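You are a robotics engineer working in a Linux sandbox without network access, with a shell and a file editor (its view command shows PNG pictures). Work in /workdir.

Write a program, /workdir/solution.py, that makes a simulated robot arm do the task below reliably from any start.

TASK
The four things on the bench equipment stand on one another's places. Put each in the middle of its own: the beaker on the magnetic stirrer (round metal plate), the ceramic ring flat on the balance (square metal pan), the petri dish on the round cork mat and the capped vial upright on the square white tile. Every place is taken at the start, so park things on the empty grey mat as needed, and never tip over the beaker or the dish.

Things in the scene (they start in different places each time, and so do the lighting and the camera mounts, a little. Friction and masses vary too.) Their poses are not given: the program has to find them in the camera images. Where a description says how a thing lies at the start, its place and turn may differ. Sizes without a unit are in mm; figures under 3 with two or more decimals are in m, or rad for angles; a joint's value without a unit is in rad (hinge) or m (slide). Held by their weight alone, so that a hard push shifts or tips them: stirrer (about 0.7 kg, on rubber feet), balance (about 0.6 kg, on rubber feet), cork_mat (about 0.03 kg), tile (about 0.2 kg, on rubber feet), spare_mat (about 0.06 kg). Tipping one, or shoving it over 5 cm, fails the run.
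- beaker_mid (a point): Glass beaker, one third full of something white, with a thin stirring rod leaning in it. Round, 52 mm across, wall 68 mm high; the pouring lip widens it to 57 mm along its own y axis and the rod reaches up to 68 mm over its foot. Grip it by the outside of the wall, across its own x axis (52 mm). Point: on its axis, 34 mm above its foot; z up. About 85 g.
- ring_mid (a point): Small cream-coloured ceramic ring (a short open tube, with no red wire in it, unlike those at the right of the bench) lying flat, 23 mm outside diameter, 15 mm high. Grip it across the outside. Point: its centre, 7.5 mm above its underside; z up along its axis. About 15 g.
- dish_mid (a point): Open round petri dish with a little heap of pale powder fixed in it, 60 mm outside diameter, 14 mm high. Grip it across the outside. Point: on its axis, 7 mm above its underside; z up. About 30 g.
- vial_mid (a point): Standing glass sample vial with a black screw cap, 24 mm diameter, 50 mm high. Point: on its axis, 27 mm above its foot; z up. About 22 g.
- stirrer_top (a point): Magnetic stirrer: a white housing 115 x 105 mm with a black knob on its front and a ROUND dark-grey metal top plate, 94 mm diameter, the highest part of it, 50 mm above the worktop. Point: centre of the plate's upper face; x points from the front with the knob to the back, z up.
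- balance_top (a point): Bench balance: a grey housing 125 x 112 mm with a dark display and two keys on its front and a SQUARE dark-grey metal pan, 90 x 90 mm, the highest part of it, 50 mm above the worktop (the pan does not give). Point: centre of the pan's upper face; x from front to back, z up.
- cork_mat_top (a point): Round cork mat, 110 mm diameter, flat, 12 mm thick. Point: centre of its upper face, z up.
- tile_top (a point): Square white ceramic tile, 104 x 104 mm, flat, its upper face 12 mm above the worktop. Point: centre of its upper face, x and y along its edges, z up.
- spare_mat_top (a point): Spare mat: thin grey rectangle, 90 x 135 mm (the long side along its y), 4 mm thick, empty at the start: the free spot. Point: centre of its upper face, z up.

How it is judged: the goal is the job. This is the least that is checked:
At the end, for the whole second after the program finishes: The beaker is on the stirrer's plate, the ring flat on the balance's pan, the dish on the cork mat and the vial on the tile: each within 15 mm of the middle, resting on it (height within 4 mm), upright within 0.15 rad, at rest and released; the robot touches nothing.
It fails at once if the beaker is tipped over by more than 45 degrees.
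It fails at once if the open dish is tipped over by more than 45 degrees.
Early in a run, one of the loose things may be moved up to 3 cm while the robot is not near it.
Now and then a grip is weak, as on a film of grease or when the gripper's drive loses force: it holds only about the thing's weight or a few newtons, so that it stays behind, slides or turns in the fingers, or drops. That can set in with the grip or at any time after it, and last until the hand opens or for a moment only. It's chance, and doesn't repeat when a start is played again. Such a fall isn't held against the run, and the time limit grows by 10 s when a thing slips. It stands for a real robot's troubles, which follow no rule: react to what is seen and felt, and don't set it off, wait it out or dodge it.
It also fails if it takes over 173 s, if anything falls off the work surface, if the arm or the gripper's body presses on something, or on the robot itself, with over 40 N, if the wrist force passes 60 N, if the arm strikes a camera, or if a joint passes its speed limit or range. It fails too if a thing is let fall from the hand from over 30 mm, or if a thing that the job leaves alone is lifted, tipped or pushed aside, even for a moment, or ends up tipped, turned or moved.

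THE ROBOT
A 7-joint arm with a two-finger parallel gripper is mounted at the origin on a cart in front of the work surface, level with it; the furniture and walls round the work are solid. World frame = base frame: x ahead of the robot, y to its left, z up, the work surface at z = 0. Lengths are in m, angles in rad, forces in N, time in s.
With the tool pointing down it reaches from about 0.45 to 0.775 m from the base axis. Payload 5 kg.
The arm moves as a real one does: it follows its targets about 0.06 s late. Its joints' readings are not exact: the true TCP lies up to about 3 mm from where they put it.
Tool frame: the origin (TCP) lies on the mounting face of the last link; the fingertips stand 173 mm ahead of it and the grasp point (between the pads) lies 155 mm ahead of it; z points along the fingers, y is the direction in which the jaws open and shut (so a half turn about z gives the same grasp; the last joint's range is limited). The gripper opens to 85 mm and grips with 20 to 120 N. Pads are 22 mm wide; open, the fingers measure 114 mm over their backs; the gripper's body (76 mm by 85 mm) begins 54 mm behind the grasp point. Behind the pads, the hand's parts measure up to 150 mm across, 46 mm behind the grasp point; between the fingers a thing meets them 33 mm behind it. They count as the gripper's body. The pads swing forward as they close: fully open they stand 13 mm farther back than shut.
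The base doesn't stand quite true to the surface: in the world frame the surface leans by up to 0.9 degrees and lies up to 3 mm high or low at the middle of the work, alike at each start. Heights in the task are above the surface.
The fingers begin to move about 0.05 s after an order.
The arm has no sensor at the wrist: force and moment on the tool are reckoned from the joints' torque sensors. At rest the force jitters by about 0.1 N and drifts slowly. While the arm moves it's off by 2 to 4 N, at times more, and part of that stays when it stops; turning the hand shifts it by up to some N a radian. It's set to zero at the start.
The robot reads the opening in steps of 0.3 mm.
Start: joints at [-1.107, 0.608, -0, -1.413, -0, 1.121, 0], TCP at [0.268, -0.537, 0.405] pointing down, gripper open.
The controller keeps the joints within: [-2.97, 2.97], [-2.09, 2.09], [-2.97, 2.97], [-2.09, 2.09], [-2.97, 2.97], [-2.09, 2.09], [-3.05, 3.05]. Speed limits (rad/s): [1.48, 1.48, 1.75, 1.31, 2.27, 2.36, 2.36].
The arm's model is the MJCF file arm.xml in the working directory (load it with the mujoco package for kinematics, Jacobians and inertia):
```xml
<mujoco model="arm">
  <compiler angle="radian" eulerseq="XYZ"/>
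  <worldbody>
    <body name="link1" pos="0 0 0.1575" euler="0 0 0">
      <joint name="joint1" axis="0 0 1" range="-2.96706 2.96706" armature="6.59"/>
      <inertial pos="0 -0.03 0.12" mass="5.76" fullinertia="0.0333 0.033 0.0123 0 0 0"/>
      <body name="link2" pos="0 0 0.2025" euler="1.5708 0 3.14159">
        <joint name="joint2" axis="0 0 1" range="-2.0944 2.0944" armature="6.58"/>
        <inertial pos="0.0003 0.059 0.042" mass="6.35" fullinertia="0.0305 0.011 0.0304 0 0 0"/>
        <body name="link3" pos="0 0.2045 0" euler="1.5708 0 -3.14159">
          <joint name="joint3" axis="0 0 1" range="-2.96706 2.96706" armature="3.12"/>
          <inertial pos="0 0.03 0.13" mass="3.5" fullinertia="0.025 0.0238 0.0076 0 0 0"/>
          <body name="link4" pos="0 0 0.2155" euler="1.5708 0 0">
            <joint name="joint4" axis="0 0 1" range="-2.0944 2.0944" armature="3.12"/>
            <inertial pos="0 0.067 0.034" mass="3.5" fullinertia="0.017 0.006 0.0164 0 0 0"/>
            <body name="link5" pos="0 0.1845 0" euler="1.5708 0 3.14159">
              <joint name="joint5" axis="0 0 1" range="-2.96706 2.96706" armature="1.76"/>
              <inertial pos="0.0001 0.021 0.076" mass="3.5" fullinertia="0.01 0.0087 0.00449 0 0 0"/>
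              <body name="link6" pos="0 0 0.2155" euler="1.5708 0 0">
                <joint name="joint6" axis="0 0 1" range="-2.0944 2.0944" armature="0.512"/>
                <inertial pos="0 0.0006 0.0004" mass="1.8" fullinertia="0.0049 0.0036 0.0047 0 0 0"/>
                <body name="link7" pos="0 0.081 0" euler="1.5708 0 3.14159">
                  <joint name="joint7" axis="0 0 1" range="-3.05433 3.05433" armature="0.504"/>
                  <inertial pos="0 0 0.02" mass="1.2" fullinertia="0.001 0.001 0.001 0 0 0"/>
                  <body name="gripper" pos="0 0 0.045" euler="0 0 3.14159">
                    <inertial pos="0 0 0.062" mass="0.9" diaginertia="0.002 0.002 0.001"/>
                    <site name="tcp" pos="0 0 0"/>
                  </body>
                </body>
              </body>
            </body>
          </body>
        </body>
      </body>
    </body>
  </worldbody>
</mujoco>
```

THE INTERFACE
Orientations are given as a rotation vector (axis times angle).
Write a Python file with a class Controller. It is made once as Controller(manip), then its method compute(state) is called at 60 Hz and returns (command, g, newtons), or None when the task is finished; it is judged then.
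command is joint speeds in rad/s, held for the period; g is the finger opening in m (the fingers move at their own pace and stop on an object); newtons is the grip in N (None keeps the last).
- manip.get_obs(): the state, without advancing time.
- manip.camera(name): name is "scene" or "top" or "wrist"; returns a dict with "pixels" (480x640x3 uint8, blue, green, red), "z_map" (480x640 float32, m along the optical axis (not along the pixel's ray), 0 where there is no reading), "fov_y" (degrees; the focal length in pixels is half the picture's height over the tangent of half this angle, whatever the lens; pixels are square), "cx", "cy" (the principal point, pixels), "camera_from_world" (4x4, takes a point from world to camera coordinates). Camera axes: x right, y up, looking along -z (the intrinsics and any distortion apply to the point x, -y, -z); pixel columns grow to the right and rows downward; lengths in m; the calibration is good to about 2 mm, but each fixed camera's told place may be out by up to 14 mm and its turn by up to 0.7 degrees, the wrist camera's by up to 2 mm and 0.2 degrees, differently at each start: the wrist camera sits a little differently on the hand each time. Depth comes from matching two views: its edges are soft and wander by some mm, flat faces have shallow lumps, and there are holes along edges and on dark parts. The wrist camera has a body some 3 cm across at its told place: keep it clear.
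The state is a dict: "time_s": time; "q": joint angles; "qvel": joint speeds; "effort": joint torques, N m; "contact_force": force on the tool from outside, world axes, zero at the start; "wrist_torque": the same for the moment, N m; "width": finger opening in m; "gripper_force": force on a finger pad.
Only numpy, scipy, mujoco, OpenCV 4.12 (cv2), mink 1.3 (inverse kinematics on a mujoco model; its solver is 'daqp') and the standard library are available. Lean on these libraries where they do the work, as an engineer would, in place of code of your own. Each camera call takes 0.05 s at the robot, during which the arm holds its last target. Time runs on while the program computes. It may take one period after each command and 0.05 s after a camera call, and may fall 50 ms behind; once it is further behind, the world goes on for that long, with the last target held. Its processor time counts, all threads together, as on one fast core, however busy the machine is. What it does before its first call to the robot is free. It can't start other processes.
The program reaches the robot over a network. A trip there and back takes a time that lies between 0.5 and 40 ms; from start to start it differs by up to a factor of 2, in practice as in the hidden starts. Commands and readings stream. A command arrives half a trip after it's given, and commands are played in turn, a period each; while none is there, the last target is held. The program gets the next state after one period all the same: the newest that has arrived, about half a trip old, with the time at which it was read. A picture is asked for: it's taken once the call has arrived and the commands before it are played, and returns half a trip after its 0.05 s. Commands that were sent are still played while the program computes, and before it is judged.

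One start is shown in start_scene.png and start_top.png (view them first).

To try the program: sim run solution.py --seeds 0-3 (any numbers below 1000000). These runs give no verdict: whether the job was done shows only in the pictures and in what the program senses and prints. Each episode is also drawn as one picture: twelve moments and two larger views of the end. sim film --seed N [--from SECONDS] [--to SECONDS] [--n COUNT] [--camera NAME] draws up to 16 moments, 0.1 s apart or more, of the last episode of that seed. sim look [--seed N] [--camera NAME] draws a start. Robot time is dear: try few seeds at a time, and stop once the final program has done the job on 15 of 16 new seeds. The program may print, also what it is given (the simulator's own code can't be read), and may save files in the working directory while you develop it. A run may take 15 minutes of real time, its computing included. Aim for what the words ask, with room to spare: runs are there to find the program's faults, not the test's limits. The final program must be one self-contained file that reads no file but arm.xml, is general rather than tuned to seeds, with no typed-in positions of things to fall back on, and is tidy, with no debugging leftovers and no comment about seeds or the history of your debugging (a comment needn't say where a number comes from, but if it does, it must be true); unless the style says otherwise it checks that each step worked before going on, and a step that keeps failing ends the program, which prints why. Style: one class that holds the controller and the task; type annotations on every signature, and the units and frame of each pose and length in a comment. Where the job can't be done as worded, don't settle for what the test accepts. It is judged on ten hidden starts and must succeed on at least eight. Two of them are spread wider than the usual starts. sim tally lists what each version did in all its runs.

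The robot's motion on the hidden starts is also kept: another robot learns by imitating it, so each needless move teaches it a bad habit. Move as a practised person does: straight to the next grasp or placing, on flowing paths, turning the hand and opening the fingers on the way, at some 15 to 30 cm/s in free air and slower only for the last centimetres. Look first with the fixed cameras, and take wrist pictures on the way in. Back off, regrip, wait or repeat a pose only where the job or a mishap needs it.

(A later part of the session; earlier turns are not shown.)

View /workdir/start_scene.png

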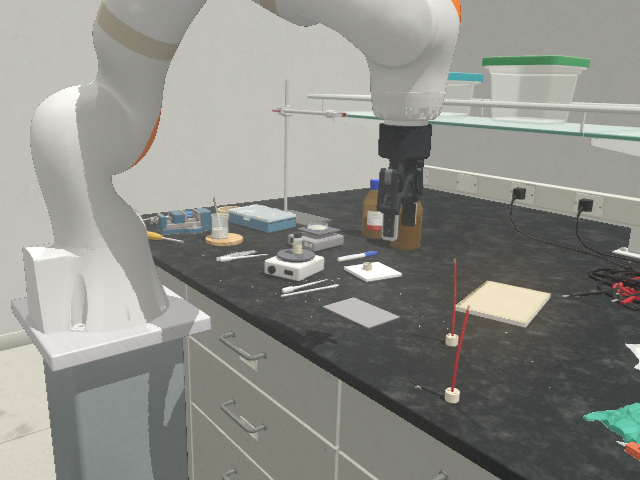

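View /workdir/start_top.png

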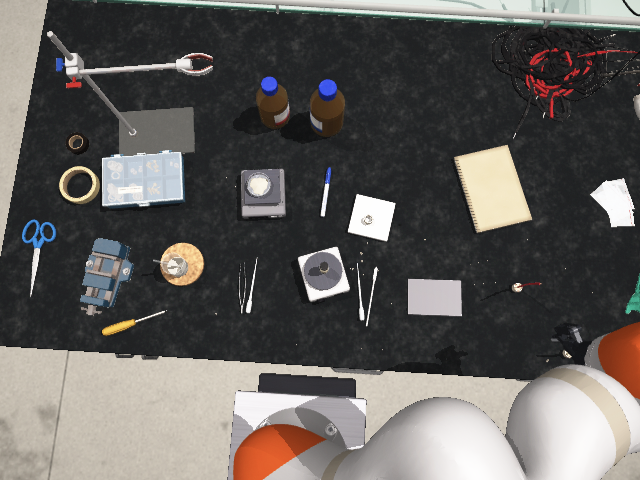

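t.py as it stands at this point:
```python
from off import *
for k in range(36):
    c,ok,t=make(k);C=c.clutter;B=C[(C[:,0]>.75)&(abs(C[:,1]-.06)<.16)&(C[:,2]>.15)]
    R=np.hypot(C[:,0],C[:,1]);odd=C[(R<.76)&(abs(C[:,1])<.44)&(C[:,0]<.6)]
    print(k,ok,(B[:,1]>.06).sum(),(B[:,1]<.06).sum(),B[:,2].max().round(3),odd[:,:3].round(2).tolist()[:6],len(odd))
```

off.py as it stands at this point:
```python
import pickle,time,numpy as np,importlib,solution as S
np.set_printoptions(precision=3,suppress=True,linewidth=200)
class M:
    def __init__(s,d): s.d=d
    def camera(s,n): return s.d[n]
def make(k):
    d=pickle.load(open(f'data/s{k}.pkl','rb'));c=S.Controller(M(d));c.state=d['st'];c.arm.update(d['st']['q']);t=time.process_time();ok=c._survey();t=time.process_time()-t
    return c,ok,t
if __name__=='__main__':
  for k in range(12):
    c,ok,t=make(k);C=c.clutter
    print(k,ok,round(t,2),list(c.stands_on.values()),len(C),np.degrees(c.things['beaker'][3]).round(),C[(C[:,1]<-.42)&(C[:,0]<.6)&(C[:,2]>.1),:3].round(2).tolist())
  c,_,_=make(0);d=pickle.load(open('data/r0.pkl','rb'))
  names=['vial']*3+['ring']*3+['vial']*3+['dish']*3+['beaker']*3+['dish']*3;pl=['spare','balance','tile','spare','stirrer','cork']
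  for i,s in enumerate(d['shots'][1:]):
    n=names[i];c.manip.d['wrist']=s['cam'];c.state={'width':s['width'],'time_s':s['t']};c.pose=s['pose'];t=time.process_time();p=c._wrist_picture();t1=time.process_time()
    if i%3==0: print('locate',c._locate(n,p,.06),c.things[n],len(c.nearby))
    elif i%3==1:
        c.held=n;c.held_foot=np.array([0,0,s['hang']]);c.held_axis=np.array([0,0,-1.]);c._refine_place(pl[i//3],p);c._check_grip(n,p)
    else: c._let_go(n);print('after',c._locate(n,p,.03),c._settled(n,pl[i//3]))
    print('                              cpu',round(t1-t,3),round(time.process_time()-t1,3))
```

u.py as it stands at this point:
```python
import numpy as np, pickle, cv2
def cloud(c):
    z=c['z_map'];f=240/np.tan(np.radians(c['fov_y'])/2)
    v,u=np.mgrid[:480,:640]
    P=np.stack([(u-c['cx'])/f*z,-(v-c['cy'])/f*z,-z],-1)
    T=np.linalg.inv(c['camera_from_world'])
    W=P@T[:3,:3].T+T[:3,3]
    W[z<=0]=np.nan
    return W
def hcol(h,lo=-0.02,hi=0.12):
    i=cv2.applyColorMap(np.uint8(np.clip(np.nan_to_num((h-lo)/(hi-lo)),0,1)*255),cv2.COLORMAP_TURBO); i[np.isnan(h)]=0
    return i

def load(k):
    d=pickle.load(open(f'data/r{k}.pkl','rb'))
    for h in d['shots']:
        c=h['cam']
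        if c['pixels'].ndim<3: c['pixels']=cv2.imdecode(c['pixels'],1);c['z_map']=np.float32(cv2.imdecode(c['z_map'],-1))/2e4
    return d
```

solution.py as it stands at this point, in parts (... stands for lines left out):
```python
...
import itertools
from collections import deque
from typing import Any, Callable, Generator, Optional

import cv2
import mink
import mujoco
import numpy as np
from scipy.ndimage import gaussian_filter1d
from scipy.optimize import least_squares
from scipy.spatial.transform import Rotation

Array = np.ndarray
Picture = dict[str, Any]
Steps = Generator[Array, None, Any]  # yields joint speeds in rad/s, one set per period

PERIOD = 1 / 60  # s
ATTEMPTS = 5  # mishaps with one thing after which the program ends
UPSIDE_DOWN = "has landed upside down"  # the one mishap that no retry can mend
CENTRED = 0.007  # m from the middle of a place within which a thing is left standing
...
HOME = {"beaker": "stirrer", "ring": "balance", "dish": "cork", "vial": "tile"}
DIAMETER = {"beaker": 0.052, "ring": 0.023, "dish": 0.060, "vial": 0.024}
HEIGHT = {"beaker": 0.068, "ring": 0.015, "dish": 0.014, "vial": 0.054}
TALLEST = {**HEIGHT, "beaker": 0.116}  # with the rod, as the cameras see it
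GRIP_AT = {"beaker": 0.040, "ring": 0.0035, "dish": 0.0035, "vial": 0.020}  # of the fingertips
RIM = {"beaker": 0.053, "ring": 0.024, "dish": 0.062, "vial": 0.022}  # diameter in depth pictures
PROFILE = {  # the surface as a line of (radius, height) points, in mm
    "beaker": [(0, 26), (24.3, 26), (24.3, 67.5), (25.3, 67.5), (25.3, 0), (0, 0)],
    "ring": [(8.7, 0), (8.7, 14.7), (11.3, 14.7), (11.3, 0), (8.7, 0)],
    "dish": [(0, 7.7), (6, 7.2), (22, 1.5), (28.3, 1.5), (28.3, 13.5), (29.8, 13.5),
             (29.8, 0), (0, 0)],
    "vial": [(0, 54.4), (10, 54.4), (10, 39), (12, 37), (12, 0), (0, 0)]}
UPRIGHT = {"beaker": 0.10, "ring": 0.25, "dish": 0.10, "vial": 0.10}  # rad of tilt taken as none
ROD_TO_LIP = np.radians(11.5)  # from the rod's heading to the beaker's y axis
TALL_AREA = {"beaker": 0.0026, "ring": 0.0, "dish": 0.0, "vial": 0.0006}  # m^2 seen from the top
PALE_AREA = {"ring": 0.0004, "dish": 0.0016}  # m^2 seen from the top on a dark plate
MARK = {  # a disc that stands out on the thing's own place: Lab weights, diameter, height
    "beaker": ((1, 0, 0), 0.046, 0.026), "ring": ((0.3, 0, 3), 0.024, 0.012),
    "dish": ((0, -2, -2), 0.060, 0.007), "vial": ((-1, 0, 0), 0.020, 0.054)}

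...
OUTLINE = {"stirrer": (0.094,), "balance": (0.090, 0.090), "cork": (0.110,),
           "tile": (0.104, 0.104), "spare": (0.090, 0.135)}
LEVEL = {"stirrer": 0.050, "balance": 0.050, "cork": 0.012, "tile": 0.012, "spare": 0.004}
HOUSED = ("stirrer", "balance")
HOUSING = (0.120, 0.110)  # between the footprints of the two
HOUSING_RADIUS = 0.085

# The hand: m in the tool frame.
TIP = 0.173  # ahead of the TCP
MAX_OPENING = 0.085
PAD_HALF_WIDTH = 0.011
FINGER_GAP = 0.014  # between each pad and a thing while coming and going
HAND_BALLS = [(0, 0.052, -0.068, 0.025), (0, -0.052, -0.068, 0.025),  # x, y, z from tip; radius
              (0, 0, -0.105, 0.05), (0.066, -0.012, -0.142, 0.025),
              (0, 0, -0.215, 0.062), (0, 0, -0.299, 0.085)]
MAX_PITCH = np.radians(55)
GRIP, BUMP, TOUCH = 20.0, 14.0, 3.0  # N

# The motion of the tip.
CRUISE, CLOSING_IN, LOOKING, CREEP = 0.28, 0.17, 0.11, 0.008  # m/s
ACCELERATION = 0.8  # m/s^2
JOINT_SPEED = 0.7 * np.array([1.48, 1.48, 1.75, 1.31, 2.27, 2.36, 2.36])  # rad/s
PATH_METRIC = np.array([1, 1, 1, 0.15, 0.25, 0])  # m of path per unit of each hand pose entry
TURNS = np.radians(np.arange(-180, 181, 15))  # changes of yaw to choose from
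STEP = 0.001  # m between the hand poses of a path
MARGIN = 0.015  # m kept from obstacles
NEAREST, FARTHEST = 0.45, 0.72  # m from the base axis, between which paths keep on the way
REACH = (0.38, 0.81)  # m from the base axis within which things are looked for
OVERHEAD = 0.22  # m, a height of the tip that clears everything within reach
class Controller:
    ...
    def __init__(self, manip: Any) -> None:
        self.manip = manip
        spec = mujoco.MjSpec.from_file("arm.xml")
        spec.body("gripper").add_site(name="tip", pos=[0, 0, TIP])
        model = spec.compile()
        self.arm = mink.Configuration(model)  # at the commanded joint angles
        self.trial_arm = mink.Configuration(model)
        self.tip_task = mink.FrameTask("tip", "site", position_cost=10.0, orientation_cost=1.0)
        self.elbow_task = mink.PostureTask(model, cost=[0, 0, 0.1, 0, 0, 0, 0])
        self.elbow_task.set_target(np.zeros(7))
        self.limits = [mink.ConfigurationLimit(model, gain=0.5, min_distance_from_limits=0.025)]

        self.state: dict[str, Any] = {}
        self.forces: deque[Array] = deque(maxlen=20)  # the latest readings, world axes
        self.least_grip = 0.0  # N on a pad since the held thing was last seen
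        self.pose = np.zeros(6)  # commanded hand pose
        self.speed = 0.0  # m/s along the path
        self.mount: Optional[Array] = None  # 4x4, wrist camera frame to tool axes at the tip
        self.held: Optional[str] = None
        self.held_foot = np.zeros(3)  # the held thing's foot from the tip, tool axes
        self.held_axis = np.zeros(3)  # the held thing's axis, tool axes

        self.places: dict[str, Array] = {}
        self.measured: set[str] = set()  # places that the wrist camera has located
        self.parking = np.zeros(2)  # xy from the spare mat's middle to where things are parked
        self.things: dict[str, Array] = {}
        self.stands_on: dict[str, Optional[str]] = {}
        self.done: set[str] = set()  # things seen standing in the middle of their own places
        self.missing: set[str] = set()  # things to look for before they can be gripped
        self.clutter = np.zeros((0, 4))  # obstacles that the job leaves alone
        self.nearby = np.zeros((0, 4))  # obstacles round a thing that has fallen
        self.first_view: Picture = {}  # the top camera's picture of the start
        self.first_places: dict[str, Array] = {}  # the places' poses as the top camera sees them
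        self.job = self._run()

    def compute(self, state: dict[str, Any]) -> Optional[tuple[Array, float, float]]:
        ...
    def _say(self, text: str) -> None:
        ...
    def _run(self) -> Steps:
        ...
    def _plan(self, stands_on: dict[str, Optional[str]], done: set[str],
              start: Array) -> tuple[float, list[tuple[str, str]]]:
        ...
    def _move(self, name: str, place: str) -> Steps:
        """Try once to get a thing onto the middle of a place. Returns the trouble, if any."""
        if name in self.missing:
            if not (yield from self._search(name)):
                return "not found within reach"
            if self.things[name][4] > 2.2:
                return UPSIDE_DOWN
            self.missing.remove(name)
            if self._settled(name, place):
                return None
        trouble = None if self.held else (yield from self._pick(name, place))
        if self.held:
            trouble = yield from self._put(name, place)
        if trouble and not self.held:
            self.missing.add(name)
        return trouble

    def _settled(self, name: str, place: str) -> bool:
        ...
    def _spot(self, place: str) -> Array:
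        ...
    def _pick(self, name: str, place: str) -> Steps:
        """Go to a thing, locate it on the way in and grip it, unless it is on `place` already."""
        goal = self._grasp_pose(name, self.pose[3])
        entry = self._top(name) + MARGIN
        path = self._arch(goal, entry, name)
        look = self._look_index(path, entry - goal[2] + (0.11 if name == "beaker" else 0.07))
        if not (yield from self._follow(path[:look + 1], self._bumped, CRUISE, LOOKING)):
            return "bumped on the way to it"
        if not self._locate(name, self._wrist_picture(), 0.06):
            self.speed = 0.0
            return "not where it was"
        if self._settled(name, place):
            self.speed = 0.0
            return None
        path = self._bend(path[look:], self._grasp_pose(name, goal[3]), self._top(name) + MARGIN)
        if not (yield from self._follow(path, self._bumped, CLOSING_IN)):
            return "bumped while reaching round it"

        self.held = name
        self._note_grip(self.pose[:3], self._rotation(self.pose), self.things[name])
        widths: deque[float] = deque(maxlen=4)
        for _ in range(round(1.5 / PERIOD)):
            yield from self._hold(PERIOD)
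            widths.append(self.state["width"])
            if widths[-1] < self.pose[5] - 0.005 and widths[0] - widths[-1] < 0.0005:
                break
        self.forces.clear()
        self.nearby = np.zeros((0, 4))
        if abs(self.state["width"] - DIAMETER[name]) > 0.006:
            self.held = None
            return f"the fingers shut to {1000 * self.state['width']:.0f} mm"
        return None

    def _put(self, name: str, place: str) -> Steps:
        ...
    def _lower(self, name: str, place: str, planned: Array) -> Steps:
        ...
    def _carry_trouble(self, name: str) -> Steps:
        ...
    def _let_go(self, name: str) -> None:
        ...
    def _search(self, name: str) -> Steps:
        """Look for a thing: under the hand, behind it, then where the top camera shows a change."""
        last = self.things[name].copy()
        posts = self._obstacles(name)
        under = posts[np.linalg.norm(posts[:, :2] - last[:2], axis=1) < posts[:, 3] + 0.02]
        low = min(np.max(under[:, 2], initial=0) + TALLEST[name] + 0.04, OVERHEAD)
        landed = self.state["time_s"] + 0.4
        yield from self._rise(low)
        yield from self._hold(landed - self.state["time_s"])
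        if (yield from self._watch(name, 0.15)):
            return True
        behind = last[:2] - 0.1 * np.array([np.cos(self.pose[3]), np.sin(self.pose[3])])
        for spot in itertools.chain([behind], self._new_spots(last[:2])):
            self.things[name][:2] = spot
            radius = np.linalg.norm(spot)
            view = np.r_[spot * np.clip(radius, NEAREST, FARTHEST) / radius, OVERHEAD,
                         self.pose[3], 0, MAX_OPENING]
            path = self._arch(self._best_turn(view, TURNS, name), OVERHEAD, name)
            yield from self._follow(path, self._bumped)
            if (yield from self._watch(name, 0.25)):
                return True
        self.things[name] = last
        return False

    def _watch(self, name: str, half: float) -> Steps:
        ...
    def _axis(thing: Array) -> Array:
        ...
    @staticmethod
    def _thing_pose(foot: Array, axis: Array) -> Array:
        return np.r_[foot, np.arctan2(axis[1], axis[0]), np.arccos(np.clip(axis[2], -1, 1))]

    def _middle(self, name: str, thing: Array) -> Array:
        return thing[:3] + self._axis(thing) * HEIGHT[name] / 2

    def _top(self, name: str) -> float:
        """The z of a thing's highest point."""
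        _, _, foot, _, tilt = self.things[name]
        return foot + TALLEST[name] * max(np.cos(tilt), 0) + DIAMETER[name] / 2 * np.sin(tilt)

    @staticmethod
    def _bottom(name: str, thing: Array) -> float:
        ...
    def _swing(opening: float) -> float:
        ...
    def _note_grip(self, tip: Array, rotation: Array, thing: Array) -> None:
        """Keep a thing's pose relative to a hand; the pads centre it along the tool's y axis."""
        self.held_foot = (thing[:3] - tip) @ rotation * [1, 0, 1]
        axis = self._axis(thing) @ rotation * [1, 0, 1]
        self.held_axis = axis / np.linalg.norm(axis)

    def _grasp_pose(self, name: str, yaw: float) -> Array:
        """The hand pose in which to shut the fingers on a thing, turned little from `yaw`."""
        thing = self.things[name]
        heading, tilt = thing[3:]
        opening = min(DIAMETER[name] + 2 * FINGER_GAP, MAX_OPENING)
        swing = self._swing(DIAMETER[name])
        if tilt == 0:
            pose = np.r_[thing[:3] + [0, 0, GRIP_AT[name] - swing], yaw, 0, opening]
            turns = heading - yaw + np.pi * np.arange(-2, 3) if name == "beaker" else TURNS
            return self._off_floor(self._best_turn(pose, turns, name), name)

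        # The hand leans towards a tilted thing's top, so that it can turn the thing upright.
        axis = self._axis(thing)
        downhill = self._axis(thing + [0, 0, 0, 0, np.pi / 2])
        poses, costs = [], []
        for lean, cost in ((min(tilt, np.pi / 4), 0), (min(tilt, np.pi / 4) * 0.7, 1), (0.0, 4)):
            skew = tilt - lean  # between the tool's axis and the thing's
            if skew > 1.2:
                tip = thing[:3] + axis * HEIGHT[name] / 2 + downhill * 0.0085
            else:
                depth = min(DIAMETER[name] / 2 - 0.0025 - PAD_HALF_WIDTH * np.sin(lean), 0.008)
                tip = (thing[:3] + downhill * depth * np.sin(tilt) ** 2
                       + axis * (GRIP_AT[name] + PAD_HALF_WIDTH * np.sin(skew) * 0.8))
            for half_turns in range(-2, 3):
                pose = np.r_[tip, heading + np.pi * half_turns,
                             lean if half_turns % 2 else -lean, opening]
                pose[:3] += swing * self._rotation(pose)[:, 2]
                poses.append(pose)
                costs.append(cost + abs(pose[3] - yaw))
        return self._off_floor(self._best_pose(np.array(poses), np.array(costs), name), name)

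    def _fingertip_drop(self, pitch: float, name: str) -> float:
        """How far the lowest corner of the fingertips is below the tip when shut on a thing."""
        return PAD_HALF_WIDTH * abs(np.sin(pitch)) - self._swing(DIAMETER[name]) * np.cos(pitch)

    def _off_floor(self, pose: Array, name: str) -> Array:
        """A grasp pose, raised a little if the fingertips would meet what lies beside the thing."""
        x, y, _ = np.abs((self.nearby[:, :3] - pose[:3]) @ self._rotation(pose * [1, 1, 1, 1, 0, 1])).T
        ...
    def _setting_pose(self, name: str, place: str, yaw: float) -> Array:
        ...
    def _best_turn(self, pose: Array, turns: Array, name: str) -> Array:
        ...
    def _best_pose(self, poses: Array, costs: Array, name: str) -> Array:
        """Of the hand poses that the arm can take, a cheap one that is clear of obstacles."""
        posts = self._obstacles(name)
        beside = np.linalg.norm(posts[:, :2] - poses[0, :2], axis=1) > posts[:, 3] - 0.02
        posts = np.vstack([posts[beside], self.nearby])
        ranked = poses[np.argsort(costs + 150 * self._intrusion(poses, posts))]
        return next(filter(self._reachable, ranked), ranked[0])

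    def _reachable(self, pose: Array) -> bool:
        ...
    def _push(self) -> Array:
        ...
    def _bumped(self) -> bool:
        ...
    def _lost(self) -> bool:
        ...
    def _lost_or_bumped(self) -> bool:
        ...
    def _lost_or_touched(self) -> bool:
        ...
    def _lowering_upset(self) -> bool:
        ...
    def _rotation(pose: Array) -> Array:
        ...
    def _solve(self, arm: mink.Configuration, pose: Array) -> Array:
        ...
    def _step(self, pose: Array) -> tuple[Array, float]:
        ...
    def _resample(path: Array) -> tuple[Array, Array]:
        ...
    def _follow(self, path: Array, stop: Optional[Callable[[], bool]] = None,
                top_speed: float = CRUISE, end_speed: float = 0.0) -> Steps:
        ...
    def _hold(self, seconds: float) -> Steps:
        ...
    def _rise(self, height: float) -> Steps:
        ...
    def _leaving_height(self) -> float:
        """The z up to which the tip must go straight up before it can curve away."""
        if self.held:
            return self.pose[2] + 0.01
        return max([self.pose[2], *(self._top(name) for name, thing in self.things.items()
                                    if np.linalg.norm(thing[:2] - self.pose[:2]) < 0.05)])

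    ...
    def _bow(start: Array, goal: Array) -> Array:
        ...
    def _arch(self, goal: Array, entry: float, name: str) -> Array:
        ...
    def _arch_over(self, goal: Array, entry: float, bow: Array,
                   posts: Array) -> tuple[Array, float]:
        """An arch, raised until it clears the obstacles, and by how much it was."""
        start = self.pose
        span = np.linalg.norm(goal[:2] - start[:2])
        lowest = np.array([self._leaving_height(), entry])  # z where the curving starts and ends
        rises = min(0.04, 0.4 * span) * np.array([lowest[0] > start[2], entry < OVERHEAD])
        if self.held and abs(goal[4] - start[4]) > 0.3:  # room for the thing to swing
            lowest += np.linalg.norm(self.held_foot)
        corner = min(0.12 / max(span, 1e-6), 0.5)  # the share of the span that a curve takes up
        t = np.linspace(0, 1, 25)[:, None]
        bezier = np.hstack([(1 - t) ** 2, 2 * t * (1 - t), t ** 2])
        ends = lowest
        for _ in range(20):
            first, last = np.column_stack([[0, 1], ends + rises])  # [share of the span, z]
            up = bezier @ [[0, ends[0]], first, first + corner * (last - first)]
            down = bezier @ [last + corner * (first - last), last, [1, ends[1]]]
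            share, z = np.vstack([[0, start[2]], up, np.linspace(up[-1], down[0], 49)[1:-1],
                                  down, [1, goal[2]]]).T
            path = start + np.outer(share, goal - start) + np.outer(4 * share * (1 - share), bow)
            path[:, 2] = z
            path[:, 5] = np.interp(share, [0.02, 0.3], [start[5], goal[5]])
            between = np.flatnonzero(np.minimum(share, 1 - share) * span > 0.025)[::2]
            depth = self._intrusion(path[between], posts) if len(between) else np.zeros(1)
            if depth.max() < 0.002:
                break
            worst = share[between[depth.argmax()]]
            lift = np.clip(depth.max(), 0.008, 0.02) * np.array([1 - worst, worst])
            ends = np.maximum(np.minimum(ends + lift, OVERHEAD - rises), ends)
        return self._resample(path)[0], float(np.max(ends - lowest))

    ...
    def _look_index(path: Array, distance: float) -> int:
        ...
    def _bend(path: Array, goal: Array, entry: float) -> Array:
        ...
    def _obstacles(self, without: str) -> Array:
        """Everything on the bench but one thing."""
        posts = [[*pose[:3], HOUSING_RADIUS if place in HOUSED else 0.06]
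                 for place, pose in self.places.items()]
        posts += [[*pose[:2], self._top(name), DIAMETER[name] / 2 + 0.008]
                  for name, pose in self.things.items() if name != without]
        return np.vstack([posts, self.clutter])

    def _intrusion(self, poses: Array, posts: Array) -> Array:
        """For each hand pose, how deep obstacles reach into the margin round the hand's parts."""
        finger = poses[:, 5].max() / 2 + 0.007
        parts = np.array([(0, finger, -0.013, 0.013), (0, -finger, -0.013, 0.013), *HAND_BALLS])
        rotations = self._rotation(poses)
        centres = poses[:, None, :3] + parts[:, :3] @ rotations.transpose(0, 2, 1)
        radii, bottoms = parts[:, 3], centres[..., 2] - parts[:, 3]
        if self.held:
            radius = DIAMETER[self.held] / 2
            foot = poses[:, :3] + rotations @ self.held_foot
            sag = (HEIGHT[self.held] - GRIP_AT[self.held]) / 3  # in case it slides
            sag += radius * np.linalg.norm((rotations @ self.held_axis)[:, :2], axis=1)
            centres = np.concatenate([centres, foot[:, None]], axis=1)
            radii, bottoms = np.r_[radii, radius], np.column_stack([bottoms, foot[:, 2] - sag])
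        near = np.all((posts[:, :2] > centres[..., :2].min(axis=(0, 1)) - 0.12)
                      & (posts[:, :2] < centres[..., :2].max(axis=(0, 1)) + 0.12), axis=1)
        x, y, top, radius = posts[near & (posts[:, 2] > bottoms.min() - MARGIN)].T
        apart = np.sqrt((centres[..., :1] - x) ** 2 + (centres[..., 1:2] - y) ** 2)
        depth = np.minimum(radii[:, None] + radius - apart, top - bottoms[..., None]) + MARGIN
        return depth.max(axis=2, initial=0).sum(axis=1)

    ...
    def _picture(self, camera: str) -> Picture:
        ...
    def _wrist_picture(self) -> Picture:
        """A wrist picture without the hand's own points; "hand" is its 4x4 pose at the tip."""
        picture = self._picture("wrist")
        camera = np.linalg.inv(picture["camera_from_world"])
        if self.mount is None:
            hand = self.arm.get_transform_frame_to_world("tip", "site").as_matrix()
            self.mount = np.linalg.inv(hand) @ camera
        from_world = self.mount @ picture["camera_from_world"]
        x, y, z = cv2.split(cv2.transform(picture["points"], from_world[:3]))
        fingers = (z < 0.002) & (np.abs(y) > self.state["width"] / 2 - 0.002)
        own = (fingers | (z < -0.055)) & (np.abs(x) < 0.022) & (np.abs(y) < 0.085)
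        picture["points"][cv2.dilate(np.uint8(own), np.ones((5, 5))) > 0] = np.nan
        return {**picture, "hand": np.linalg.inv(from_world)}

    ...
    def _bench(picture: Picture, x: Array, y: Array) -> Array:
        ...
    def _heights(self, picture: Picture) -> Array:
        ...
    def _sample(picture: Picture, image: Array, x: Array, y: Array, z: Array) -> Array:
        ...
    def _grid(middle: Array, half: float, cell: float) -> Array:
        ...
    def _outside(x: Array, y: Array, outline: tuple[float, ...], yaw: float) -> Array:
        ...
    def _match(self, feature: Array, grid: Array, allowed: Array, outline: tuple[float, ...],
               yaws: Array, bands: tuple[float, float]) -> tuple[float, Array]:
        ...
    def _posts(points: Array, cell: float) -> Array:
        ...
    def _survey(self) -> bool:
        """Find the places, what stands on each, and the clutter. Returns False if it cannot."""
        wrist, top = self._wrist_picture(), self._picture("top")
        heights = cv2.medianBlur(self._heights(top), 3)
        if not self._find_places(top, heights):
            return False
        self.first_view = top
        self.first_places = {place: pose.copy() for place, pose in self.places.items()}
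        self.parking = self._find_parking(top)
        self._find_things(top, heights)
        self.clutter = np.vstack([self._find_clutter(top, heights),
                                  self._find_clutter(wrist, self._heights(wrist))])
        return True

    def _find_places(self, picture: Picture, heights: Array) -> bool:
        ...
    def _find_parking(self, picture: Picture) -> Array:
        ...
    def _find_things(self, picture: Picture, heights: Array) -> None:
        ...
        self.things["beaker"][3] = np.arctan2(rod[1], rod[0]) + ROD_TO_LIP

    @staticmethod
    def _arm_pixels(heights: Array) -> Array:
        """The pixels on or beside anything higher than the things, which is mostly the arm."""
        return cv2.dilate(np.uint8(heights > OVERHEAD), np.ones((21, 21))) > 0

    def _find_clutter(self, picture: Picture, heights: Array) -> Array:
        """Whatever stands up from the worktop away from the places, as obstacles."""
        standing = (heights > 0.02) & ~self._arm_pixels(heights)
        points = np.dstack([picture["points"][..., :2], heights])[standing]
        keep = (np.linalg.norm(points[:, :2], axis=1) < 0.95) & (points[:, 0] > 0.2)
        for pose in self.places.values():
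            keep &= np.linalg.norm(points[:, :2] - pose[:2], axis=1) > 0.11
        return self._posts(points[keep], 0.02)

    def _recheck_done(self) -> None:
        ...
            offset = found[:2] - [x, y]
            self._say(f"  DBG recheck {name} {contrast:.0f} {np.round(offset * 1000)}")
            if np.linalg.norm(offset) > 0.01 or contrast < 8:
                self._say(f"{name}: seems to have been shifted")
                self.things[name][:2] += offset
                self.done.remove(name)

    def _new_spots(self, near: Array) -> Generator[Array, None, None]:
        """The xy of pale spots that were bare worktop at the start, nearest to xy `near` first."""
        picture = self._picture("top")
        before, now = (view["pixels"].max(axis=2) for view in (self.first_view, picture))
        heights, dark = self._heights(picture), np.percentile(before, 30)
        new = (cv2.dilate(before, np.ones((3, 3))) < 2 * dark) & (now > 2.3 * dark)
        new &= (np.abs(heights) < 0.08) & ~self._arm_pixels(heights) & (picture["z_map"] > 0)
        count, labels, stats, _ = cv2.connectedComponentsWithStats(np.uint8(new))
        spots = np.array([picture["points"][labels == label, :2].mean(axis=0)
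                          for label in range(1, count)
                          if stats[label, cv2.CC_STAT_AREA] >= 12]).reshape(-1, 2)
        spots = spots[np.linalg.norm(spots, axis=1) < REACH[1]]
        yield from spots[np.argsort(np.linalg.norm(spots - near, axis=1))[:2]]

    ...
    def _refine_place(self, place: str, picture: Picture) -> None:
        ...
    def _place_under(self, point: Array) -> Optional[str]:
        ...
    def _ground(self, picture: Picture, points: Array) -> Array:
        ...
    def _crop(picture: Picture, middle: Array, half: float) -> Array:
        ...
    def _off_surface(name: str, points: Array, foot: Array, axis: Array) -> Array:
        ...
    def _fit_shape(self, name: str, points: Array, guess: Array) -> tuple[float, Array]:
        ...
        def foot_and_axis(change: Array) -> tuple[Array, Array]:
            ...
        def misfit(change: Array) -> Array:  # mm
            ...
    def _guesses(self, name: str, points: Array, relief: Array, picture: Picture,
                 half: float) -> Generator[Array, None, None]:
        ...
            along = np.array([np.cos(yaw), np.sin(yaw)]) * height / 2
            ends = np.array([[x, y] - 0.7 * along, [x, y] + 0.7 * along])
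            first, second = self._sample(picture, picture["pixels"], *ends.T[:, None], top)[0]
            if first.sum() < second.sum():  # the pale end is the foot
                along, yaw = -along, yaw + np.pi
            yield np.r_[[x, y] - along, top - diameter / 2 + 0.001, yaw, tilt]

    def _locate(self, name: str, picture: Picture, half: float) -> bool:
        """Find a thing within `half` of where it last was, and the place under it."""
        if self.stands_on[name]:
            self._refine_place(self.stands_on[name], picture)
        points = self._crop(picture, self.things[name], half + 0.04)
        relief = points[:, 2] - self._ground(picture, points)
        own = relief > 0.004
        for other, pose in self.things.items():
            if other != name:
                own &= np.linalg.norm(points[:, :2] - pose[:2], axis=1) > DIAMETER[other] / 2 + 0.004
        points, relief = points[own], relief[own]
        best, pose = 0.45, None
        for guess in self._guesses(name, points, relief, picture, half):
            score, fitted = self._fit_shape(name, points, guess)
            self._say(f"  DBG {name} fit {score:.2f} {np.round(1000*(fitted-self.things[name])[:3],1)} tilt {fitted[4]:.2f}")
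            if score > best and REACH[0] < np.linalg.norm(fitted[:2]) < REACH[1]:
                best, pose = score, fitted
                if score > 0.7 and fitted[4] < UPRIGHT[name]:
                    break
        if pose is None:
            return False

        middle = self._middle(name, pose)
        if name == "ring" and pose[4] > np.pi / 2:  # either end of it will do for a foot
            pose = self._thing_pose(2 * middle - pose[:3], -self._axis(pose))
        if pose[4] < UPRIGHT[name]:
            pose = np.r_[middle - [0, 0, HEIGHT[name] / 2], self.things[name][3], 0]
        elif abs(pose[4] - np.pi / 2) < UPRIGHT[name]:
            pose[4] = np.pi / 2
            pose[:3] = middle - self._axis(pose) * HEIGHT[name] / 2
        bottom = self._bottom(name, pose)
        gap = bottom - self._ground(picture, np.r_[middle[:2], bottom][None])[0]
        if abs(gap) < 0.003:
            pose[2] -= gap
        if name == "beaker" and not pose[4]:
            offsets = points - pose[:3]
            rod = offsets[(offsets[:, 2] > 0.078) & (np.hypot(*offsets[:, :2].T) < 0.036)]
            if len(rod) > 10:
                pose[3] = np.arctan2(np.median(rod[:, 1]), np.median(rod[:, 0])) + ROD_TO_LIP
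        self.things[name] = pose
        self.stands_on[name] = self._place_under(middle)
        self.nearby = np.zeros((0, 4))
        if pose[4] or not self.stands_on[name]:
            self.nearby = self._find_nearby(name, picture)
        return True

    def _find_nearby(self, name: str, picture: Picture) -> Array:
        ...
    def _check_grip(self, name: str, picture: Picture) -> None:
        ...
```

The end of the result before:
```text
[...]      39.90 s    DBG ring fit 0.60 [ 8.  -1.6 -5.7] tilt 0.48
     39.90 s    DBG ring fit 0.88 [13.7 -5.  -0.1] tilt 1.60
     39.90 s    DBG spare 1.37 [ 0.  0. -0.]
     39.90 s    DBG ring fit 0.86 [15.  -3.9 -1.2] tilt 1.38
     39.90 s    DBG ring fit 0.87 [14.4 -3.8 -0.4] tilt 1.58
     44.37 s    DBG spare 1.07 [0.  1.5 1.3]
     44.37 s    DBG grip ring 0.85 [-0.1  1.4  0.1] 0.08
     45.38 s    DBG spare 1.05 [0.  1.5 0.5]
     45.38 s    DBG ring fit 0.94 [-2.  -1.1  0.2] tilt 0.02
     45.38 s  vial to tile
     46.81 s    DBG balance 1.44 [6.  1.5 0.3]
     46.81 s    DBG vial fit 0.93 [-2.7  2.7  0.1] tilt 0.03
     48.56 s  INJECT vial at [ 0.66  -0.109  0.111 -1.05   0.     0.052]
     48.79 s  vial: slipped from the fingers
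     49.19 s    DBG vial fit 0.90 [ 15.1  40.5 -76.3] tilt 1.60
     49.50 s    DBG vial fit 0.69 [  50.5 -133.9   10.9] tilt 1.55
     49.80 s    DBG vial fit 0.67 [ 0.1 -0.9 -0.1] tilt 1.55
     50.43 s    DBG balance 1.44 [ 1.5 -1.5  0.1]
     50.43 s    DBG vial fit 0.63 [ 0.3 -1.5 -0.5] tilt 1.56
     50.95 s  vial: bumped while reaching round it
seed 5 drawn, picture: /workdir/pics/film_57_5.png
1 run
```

```bash
cd /workdir; sim film --seed 5 --from 48.5 --to 50.95 --n 12 --camera wrist
```

View /workdir/pics/part_2_5.png

```text
picture: /workdir/pics/part_2_5.png
```

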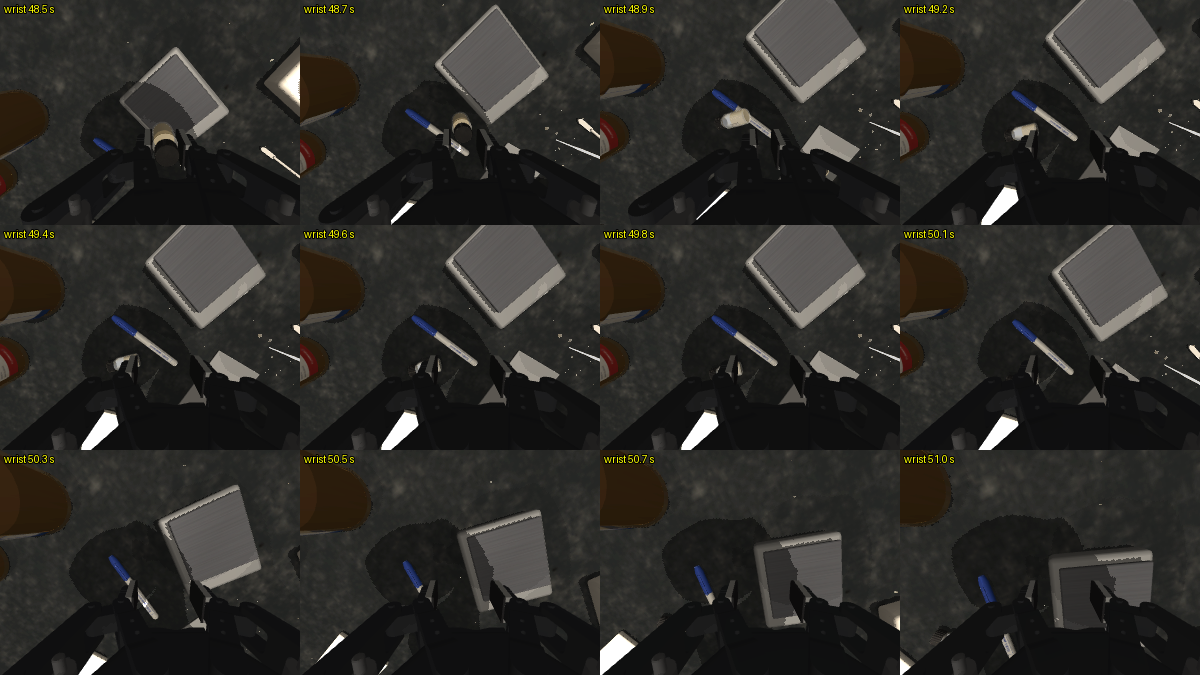

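```bash
cd /workdir; python - <<'E'
s=open('solution.py').read()
def rep(a,b,n=1):
    global s
    assert s.count(a)==n,(a,s.count(a)); s=s.replace(a,b)
# mount + clutter
rep('''        wrist, top = self._wrist_picture(), self._picture("top")
''','''        wrist, top = self._picture("wrist"), self._picture("top")
        hand = self.arm.get_transform_frame_to_world("tip", "site").as_matrix()
        self.mount = np.linalg.inv(wrist["camera_from_world"] @ hand)
''')
rep('''        camera = np.linalg.inv(picture["camera_from_world"])
        if self.mount is None:
            hand = self.arm.get_transform_frame_to_world("tip", "site").as_matrix()
            self.mount = np.linalg.inv(hand) @ camera
''','')
rep("self.mount: Optional[Array] = None ","self.mount = np.eye(4) ")
rep('''        self.clutter = np.vstack([self._find_clutter(top, heights),
                                  self._find_clutter(wrist, self._heights(wrist))])''','''        value = top["pixels"].max(axis=2)
        broad = cv2.morphologyEx(np.uint8(value > 2.5 * np.percentile(value, 30)), cv2.MORPH_OPEN,
                                 np.ones((5, 5))) > 0
        wires = self._heights(wrist)  # the top camera misses these, but they stand by the hand
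        self.clutter = np.vstack([
            self._find_clutter(top, heights, (heights > 0.02) | (broad & (heights > -0.01))),
            self._find_clutter(wrist, wires, wires > 0.02)])''')
rep('''    def _find_clutter(self, picture: Picture, heights: Array) -> Array:
        """Whatever stands up from the worktop away from the places, as obstacles."""
        standing = (heights > 0.02) & ~self._arm_pixels(heights)
        points = np.dstack([picture["points"][..., :2], heights])[standing]''','''    def _find_clutter(self, picture: Picture, heights: Array, marked: Array) -> Array:
        """The marked pixels away from the arm and the places, as obstacles."""
        points = np.dstack([picture["points"][..., :2], heights])
        points = points[marked & ~self._arm_pixels(heights)]''')
rep('''        points, relief = points[own], relief[own]
        best, pose = 0.45, None
''','''        points, relief = points[own], relief[own]
        if name in self.missing:  # some of the clutter looks like a fallen thing
            own = np.isinf(KDTree(self.clutter[:, :2]).query(points[:, :2], 1, 0, 2, 0.025)[0])
            points, relief = points[own], relief[own]
        best, pose = GOOD_FIT[name], None
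''')
rep("query(points[:, :2], 1, 0, 2, 0.025)[0])","query(points[:, :2],\n                                                             distance_upper_bound=0.025)[0])")
rep("from scipy.spatial.transform","from scipy.spatial import KDTree\nfrom scipy.spatial.transform")
rep("ROD_TO_LIP = ",'GOOD_FIT = {"beaker": 0.55, "ring": 0.7, "dish": 0.7, "vial": 0.7}  # share of points on it\nROD_TO_LIP = ')
rep('''            if score > best and REACH[0] < np.linalg.norm(fitted[:2]) < REACH[1]:
                best, pose = score, fitted
                if score > 0.7 and fitted[4] < UPRIGHT[name]:
                    break''','''            if (score > best and REACH[0] < np.linalg.norm(fitted[:2]) < REACH[1]
                    and self._back_shows(name, fitted, picture)):
                best, pose = score, fitted
                if fitted[4] < UPRIGHT[name]:
                    break''')
rep('''    def _locate(self''','''    def _back_shows(self, name: str, thing: Array, picture: Picture) -> bool:
        """Whether a thing that seems to lie on its side has its rounded back where it should."""
        if np.sin(thing[4]) < 0.8:
            return True
        axis = self._axis(thing)
        up = -self._axis(thing + [0, 0, 0, 0, np.pi / 2])
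        along, around = np.meshgrid(np.linspace(0.25, 0.75, 5) * HEIGHT[name], [-0.5, 0, 0.5])
        back = thing[:3] + along[..., None] * axis + DIAMETER[name] / 2 * (
            np.cos(around)[..., None] * up + np.sin(around)[..., None] * np.cross(axis, up))
        seen = self._sample(picture, picture["points"][..., 2], *back.transpose(2, 0, 1))
        return bool(np.mean(np.abs(seen - back[..., 2]) < 0.004) > 0.5)

    def _locate(self''')
# ring has no foot
a=s.index("        # The hand leans towards");b=s.index("    def _fingertip_drop")
s=s[:a]+'''        # The hand leans towards a tilted thing's top, so that it can turn the thing upright.
        readings = [thing, self._end_for_end(name, thing)] if name == "ring" and tilt > 1.2 else [thing]
        poses, costs = [], []
        for reading, (share, cost) in itertools.product(readings, ((1, 0), (0.7, 1), (0, 4))):
            heading, tilt = reading[3:]
            lean = share * min(tilt, np.pi / 4)
            axis, downhill = self._axis(reading), self._axis(reading + [0, 0, 0, 0, np.pi / 2])
            if tilt - lean > 1.2:
                tip = self._middle(name, reading) + downhill * 0.0085
            else:
                depth = min(DIAMETER[name] / 2 - 0.0025 - PAD_HALF_WIDTH * np.sin(lean), 0.008)
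                tip = (reading[:3] + downhill * depth * np.sin(tilt) ** 2
                       + axis * (GRIP_AT[name] + 0.8 * PAD_HALF_WIDTH * np.sin(tilt - lean)))
            for half_turns in range(-2, 3):
                pose = np.r_[tip, heading + np.pi * half_turns,
                             lean if half_turns % 2 else -lean, opening]
                pose[:3] += swing * self._rotation(pose)[:, 2]
                poses.append(pose)
                costs.append(cost + abs(pose[3] - yaw) / 2)
        return self._off_floor(self._best_pose(np.array(poses), np.array(costs), name), name)

'''+s[b:]
rep('''        self.held_foot = (thing[:3] - tip)''','''        if self.held == "ring" and self._axis(thing) @ rotation[:, 2] > 0:
            thing = self._end_for_end("ring", thing)
        self.held_foot = (thing[:3] - tip)''')
rep('''    def _top(self''','''    def _end_for_end(self, name: str, thing: Array) -> Array:
        """The same pose with foot and top exchanged, which for the ring is just as good."""
        return self._thing_pose(2 * self._middle(name, thing) - thing[:3], -self._axis(thing))

    def _top(self''')
rep('''  # either end of it will do for a foot
            pose = self._thing_pose(2 * middle - pose[:3], -self._axis(pose))''','''
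            pose = self._end_for_end(name, pose)''')
# room for the fingers
rep('''        posts = np.vstack([posts[beside], self.nearby])
''','''        posts = np.vstack([posts[beside], self.nearby])
        if len(self.nearby):  # in a tight spot the fingers may open less
            poses = np.vstack([poses, poses - [0, 0, 0, 0, 0, FINGER_GAP]])
            costs = np.r_[costs, costs + 0.5]
''')
rep("150 * self._intrusion(poses, posts)","150 * self._intrusion(poses, posts, MARGIN)")
rep("self._intrusion(path[between], posts) if len(between) else np.zeros(1)","self._intrusion(path[between], posts, MARGIN) if len(between) else np.zeros(1)")
a=s.index("    def _intrusion");b=s.index("        if self.held:\n            radius = DIAMETER")
s=s[:a]+'''    def _intrusion(self, poses: Array, posts: Array, margin: float) -> Array:
        """For each hand pose, how deep obstacles reach into a margin round the hand's parts."""
        balls = np.array(HAND_BALLS)
        centres = np.tile(balls[:, :3], (len(poses), 1, 1))
        centres[:, :2, 1] += np.outer(poses[:, 5] / 2, [1, -1])
        rotations = self._rotation(poses)
        centres = poses[:, None, :3] + centres @ rotations.transpose(0, 2, 1)
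        radii, bottoms = balls[:, 3], centres[..., 2] - balls[:, 3]
'''+s[b:]
rep("bottoms.min() - MARGIN","bottoms.min() - margin");rep("top - bottoms[..., None]) + MARGIN","top - bottoms[..., None]) + margin")
rep('''HAND_BALLS = [(0, 0.052, -0.068, 0.025), (0, -0.052, -0.068, 0.025),  # x, y, z from tip; radius
              (0, 0, -0.105, 0.05), (0.066, -0.012, -0.142, 0.025),
              (0, 0, -0.215, 0.062), (0, 0, -0.299, 0.085)]''','''HAND_BALLS = [  # balls that cover the hand: x, y, z from the tip, and radius
    (0, 0.007, -0.013, 0.013), (0, -0.007, -0.013, 0.013),  # the fingertips when shut
    (0, 0.052, -0.068, 0.025), (0, -0.052, -0.068, 0.025), (0, 0, -0.105, 0.05),  # knuckles, body
    (0.066, -0.012, -0.142, 0.025), (0, 0, -0.215, 0.062), (0, 0, -0.299, 0.085)]  # camera, wrist''')
rep('''        path = self._bend(path[look:], self._grasp_pose(name, goal[3]), self._top(name) + MARGIN)
''','''        goal = self._grasp_pose(name, goal[3])
        walls = self.nearby[self.nearby[:, 2] > goal[2] + 0.008]
        if self._intrusion(goal[None], walls, -0.004)[0] > 0:
            self.speed = 0.0
            return "no room for the hand"
        path = self._bend(path[look:], goal, self._top(name) + MARGIN)
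''')
rep('''        behind = last[:2] - 0.1 * np.array([np.cos(self.pose[3]), np.sin(self.pose[3])])
        for spot in itertools.chain([behind], self._new_spots(last[:2])):''','''        last = self.things[name].copy()
        behind = last[:2] - 0.1 * np.array([np.cos(self.pose[3]), np.sin(self.pose[3])])
        for spot in [*self._new_spots(last[:2]), behind]:''')
rep('''        last = self.things[name].copy()
        posts = self._obstacles(name)
        under = posts[np.linalg.norm(posts[:, :2] - last[:2], axis=1) < posts[:, 3] + 0.02]''','''        posts = self._obstacles(name)
        under = posts[np.linalg.norm(posts[:, :2] - self.pose[:2], axis=1) < posts[:, 3] + 0.02]''')
rep("under the hand, behind it, then where the top camera shows a change","under the hand, where the top camera shows a change, behind it")
rep("near: Array) -> Generator[Array, None, None]:\n        \"\"\"The xy of pale","near: Array) -> Array:\n        \"\"\"The xy of pale")
rep("        yield from spots[np.argsort","        return spots[np.argsort")
rep('''            self.missing.remove(name)
            if self._settled(name, place):
                return None
        trouble = None if self.held else (yield from self._pick(name, place))
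''','''            if self._settled(name, place):
                self.missing.remove(name)
                return None
        trouble = None if self.held else (yield from self._pick(name, place))
        self.missing.discard(name)
''')
open('solution.py','w').write(s)
E
python t.py | cut -c1-150 | head -12
cat > fp.py <<'E'
from off import *
from u import load
import sys,copy,re
tot=0
for k in map(int,sys.argv[1:]):
    d=load(k);sh=d['shots'];c=S.Controller(M({'wrist':sh[0]['cam'],'top':sh[1]['cam']}));c.arm.update(d['log'][0,1:8]);c._survey();notes=[];c._say=notes.append
    for i,s in enumerate(sh[2:-1],2):
        if s['camera']!='wrist' or s['held']: continue
        nx=sh[i+1];c.manip.d['wrist']=s['cam'];c.state={'width':s['width'],'time_s':s['t']};p=c._wrist_picture()
        for n in S.HOME:
            c.places=copy.deepcopy(nx['places']);c.things=copy.deepcopy(nx['things']);c.stands_on=dict(nx['on']);c.measured=set(c.places);c.missing={n};true=c.things[n].copy();c.stands_on[n]=None
            c.things[n][:2]=s['pose'][:2];q=dict(p);q['points']=p['points'].copy();q['points'][np.linalg.norm(q['points'][...,:2]-true[:2],axis=2)<S.DIAMETER[n]/2+.02]=np.nan
            notes.clear();tot+=1
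            if c._locate(n,q,.25): print(k,i,n,'FALSE',c.things[n],true,[x for x in notes if 'fit' in x])
print(tot)
E
OMP_NUM_THREADS=1 python fp.py 7 8 9 10 11 12 13
```

```text
0 True 10 11 0.197 [[0.2, 0.05, 0.0], [0.2, 0.05, 0.0], [0.21, 0.05, 0.0], [0.31, 0.43, 0.01], [0.31, 0.43, 0.01], [0.31, 0.43, 0.01]] 14
1 True 8 12 0.195 [[0.2, -0.14, 0.0], [0.2, -0.09, 0.0], [0.2, -0.09, 0.0], [0.34, -0.12, 0.01], [0.34, 0.17, 0.01], [0.35, -0.12, 0.01]] 10
2 True 8 11 0.198 [[0.21, 0.21, 0.0], [0.21, 0.23, 0.0], [0.21, 0.35, 0.0], [0.23, 0.22, 0.0], [0.31, 0.43, 0.02], [0.31, 0.43, 0.02]] 12
3 True 9 10 0.199 [[0.21, -0.43, 0.0], [0.21, -0.09, 0.0], [0.21, -0.07, 0.0], [0.2, 0.04, 0.0], [0.29, 0.43, 0.02], [0.3, 0.41, 0.02]] 14
4 True 10 10 0.199 [[0.29, 0.43, 0.01], [0.29, 0.43, 0.02], [0.34, -0.14, 0.01], [0.34, -0.13, 0.01], [0.34, 0.15, 0.01], [0.35, 0.15, 0.01]] 17
5 True 8 12 0.195 [[0.2, -0.39, 0.0], [0.2, 0.06, 0.0], [0.3, 0.43, 0.02], [0.35, 0.14, 0.01], [0.35, -0.14, 0.01], [0.35, 0.14, 0.01]] 8
6 True 9 10 0.199 [[0.21, -0.42, 0.0], [0.21, -0.41, 0.0], [0.29, 0.43, 0.02], [0.29, 0.43, 0.02], [0.29, 0.43, 0.02], [0.29, 0.43, 0.02]] 15
7 True 8 12 0.2 [[0.2, -0.38, 0.0], [0.22, -0.15, 0.0], [0.22, -0.15, 0.0], [0.22, 0.43, 0.0], [0.3, 0.43, 0.02], [0.35, -0.14, 0.01]] 11
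8 True 10 14 0.196 [[0.21, -0.36, 0.0], [0.29, 0.43, 0.01], [0.3, 0.43, 0.02], [0.29, 0.44, 0.02], [0.35, 0.14, 0.01], [0.37, 0.13, 0.01]] 8
9 True 9 9 0.198 [[0.21, -0.18, 0.0], [0.23, -0.07, 0.0], [0.32, 0.43, 0.01], [0.36, -0.13, 0.01], [0.37, -0.13, 0.01], [0.37, 0.15, 0.01]] 11
10 True 9 10 0.2 [[0.2, -0.32, 0.0], [0.21, 0.3, 0.0], [0.22, 0.29, 0.0], [0.3, 0.43, 0.01], [0.34, -0.13, 0.01], [0.35, -0.13, 0.01]] 14
11 True 8 10 0.195 [[0.27, 0.43, 0.01], [0.33, -0.14, 0.01], [0.33, 0.15, 0.01], [0.34, -0.14, 0.01], [0.34, 0.15, 0.01], [0.57, -0.43, 0.01]] 16
7 4 ring FALSE [ 0.644 -0.08   0.008  1.013  0.641] [0.526 0.264 0.012 0.    0.   ] ['  DBG ring fit 0.84 [ 3.5 95.  -3.6] tilt 0.64']
7 7 ring FALSE [ 0.47  -0.304  0.021  2.23   0.316] [ 0.418 -0.266  0.053  0.464  0.   ] ['  DBG ring fit 0.70 [ 50.3 -38.2 -31.9] tilt 0.32', '  DBG ring fit 0.58 [ 46.2 -32.8 -24.9] tilt 1.66']
7 12 dish FALSE [ 0.575 -0.025  0.014 -1.926  2.981] [0.529 0.244 0.017 0.464 0.   ] ['  DBG dish fit 0.79 [  17.3 -183.1   -3.3] tilt 2.98']
8 2 ring FALSE [ 0.583 -0.431 -0.006  0.233  0.33 ] [0.583 0.109 0.012 0.    0.   ] ['  DBG ring fit 0.77 [  75.1 -115.5  -18.4] tilt 0.33', '  DBG ring fit 0.62 [193.4 134.1   7.3] tilt 1.56']
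8 8 ring FALSE [ 0.654 -0.    -0.003  1.57   0.649] [0.583 0.109 0.012 0.    0.   ] ['  DBG ring fit 0.76 [-32.4 129.5 -15.1] tilt 0.65', '  DBG ring fit 0.45 [ 11.8 -50.2  11.7] tilt 1.42']
8 10 ring FALSE [ 0.664  0.018  0.01  -2.4    0.857] [0.583 0.109 0.012 0.    0.   ] ['  DBG ring fit 0.81 [105.8  25.1   0.2] tilt 0.86', '  DBG ring fit 0.48 [  61.  -128.4   10.2] tilt 1.53']
8 10 vial FALSE [ 0.618 -0.152  0.024  1.279  1.571] [ 0.557 -0.005  0.015 -0.858  0.   ] ['  DBG vial fit 0.71 [  59.7 -144.8    8.1] tilt 1.54']
8 14 vial FALSE [ 0.722 -0.184  0.024  2.868  1.571] [ 0.557 -0.005  0.015 -0.858  0.   ] ['  DBG vial fit 0.80 [ 32.  -57.8   7.9] tilt 1.53']
9 2 vial FALSE [ 0.498 -0.367  0.024  3.096  1.571] [ 0.468 -0.331  0.051  0.     0.   ] ['  DBG vial fit 0.71 [ 43.3 -24.4 -28.5] tilt 1.53']
9 7 vial FALSE [ 0.5   -0.366  0.025  3.119  1.571] [ 0.67  -0.227  0.004  0.464  0.   ] ['  DBG vial fit 0.75 [ 46.7 -48.2  19.9] tilt 1.54']
9 8 ring FALSE [0.65  0.013 0.001 0.388 0.636] [ 0.453 -0.318  0.052  0.464  0.   ] ['  DBG ring fit 0.74 [ 15.1 254.1 -51. ] tilt 0.64', '  DBG ring fit 0.64 [-141.1 -120.3  -26.7] tilt 1.67']
9 18 ring FALSE [0.4   0.146 0.007 3.1   0.628] [ 0.453 -0.318  0.052  0.464  0.   ] ['  DBG ring fit 0.70 [ -70.7 -143.2  -44.4] tilt 0.63', '  DBG ring fit 0.35 [ 57.4  29.9 -27.3] tilt 1.42']
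10 5 ring FALSE [ 0.628 -0.006  0.012 -2.472  0.795] [ 0.339 -0.339  0.006  0.464  0.   ] ['  DBG ring fit 0.71 [ -50.5 -191.     6.2] tilt 0.79', '  DBG ring fit 0.55 [ 37.8 -54.5  22.4] tilt 1.60']
10 10 vial FALSE [0.729 0.139 0.027 2.989 1.571] [0.486 0.292 0.05  0.    0.   ] ['  DBG vial fit 0.73 [ 37.7 -54.9 -23.5] tilt 1.55']
10 12 vial FALSE [ 0.634  0.217  0.027 -1.865  1.571] [0.483 0.297 0.056 0.    0.   ] ['  DBG vial fit 0.72 [139.5 -71.1 -29.9] tilt 1.54']
11 5 ring FALSE [0.707 0.012 0.003 2.105 0.824] [ 0.641 -0.095  0.016  0.     0.   ] ['  DBG ring fit 0.73 [ 54.5  69.7 -12.8] tilt 0.82']
11 10 ring FALSE [0.642 0.019 0.001 0.783 0.925] [ 0.449 -0.401  0.052  0.464  0.   ] ['  DBG ring fit 0.80 [  7.5 126.3 -51.5] tilt 0.93', '  DBG ring fit 0.26 [-22.9  26.5 -15.2] tilt 1.74']
11 18 ring FALSE [ 0.392  0.144  0.008 -3.089  0.626] [ 0.449 -0.401  0.052  0.464  0.   ] ['  DBG ring fit 0.76 [-80.8 120.3 -44.3] tilt 0.63']
12 4 ring FALSE [ 0.518 -0.255  0.011  2.792  0.347] [0.455 0.022 0.012 0.    0.   ] ['  DBG ring fit 0.61 [142.   77.7 -10.2] tilt 0.77', '  DBG ring fit 0.72 [ -78.9 -119.6   -0.7] tilt 0.35']
12 5 dish FALSE [ 0.659 -0.013  0.014  1.13   2.934] [0.484 0.28  0.05  0.    0.   ] ['  DBG dish fit 0.78 [198.5 -29.5 -35.6] tilt 2.93']
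12 10 dish FALSE [ 0.642 -0.027 -0.    -2.075  0.603] [0.484 0.28  0.05  0.    0.   ] ['  DBG dish fit 0.82 [163.4 -46.3 -50.1] tilt 0.60']
316
```

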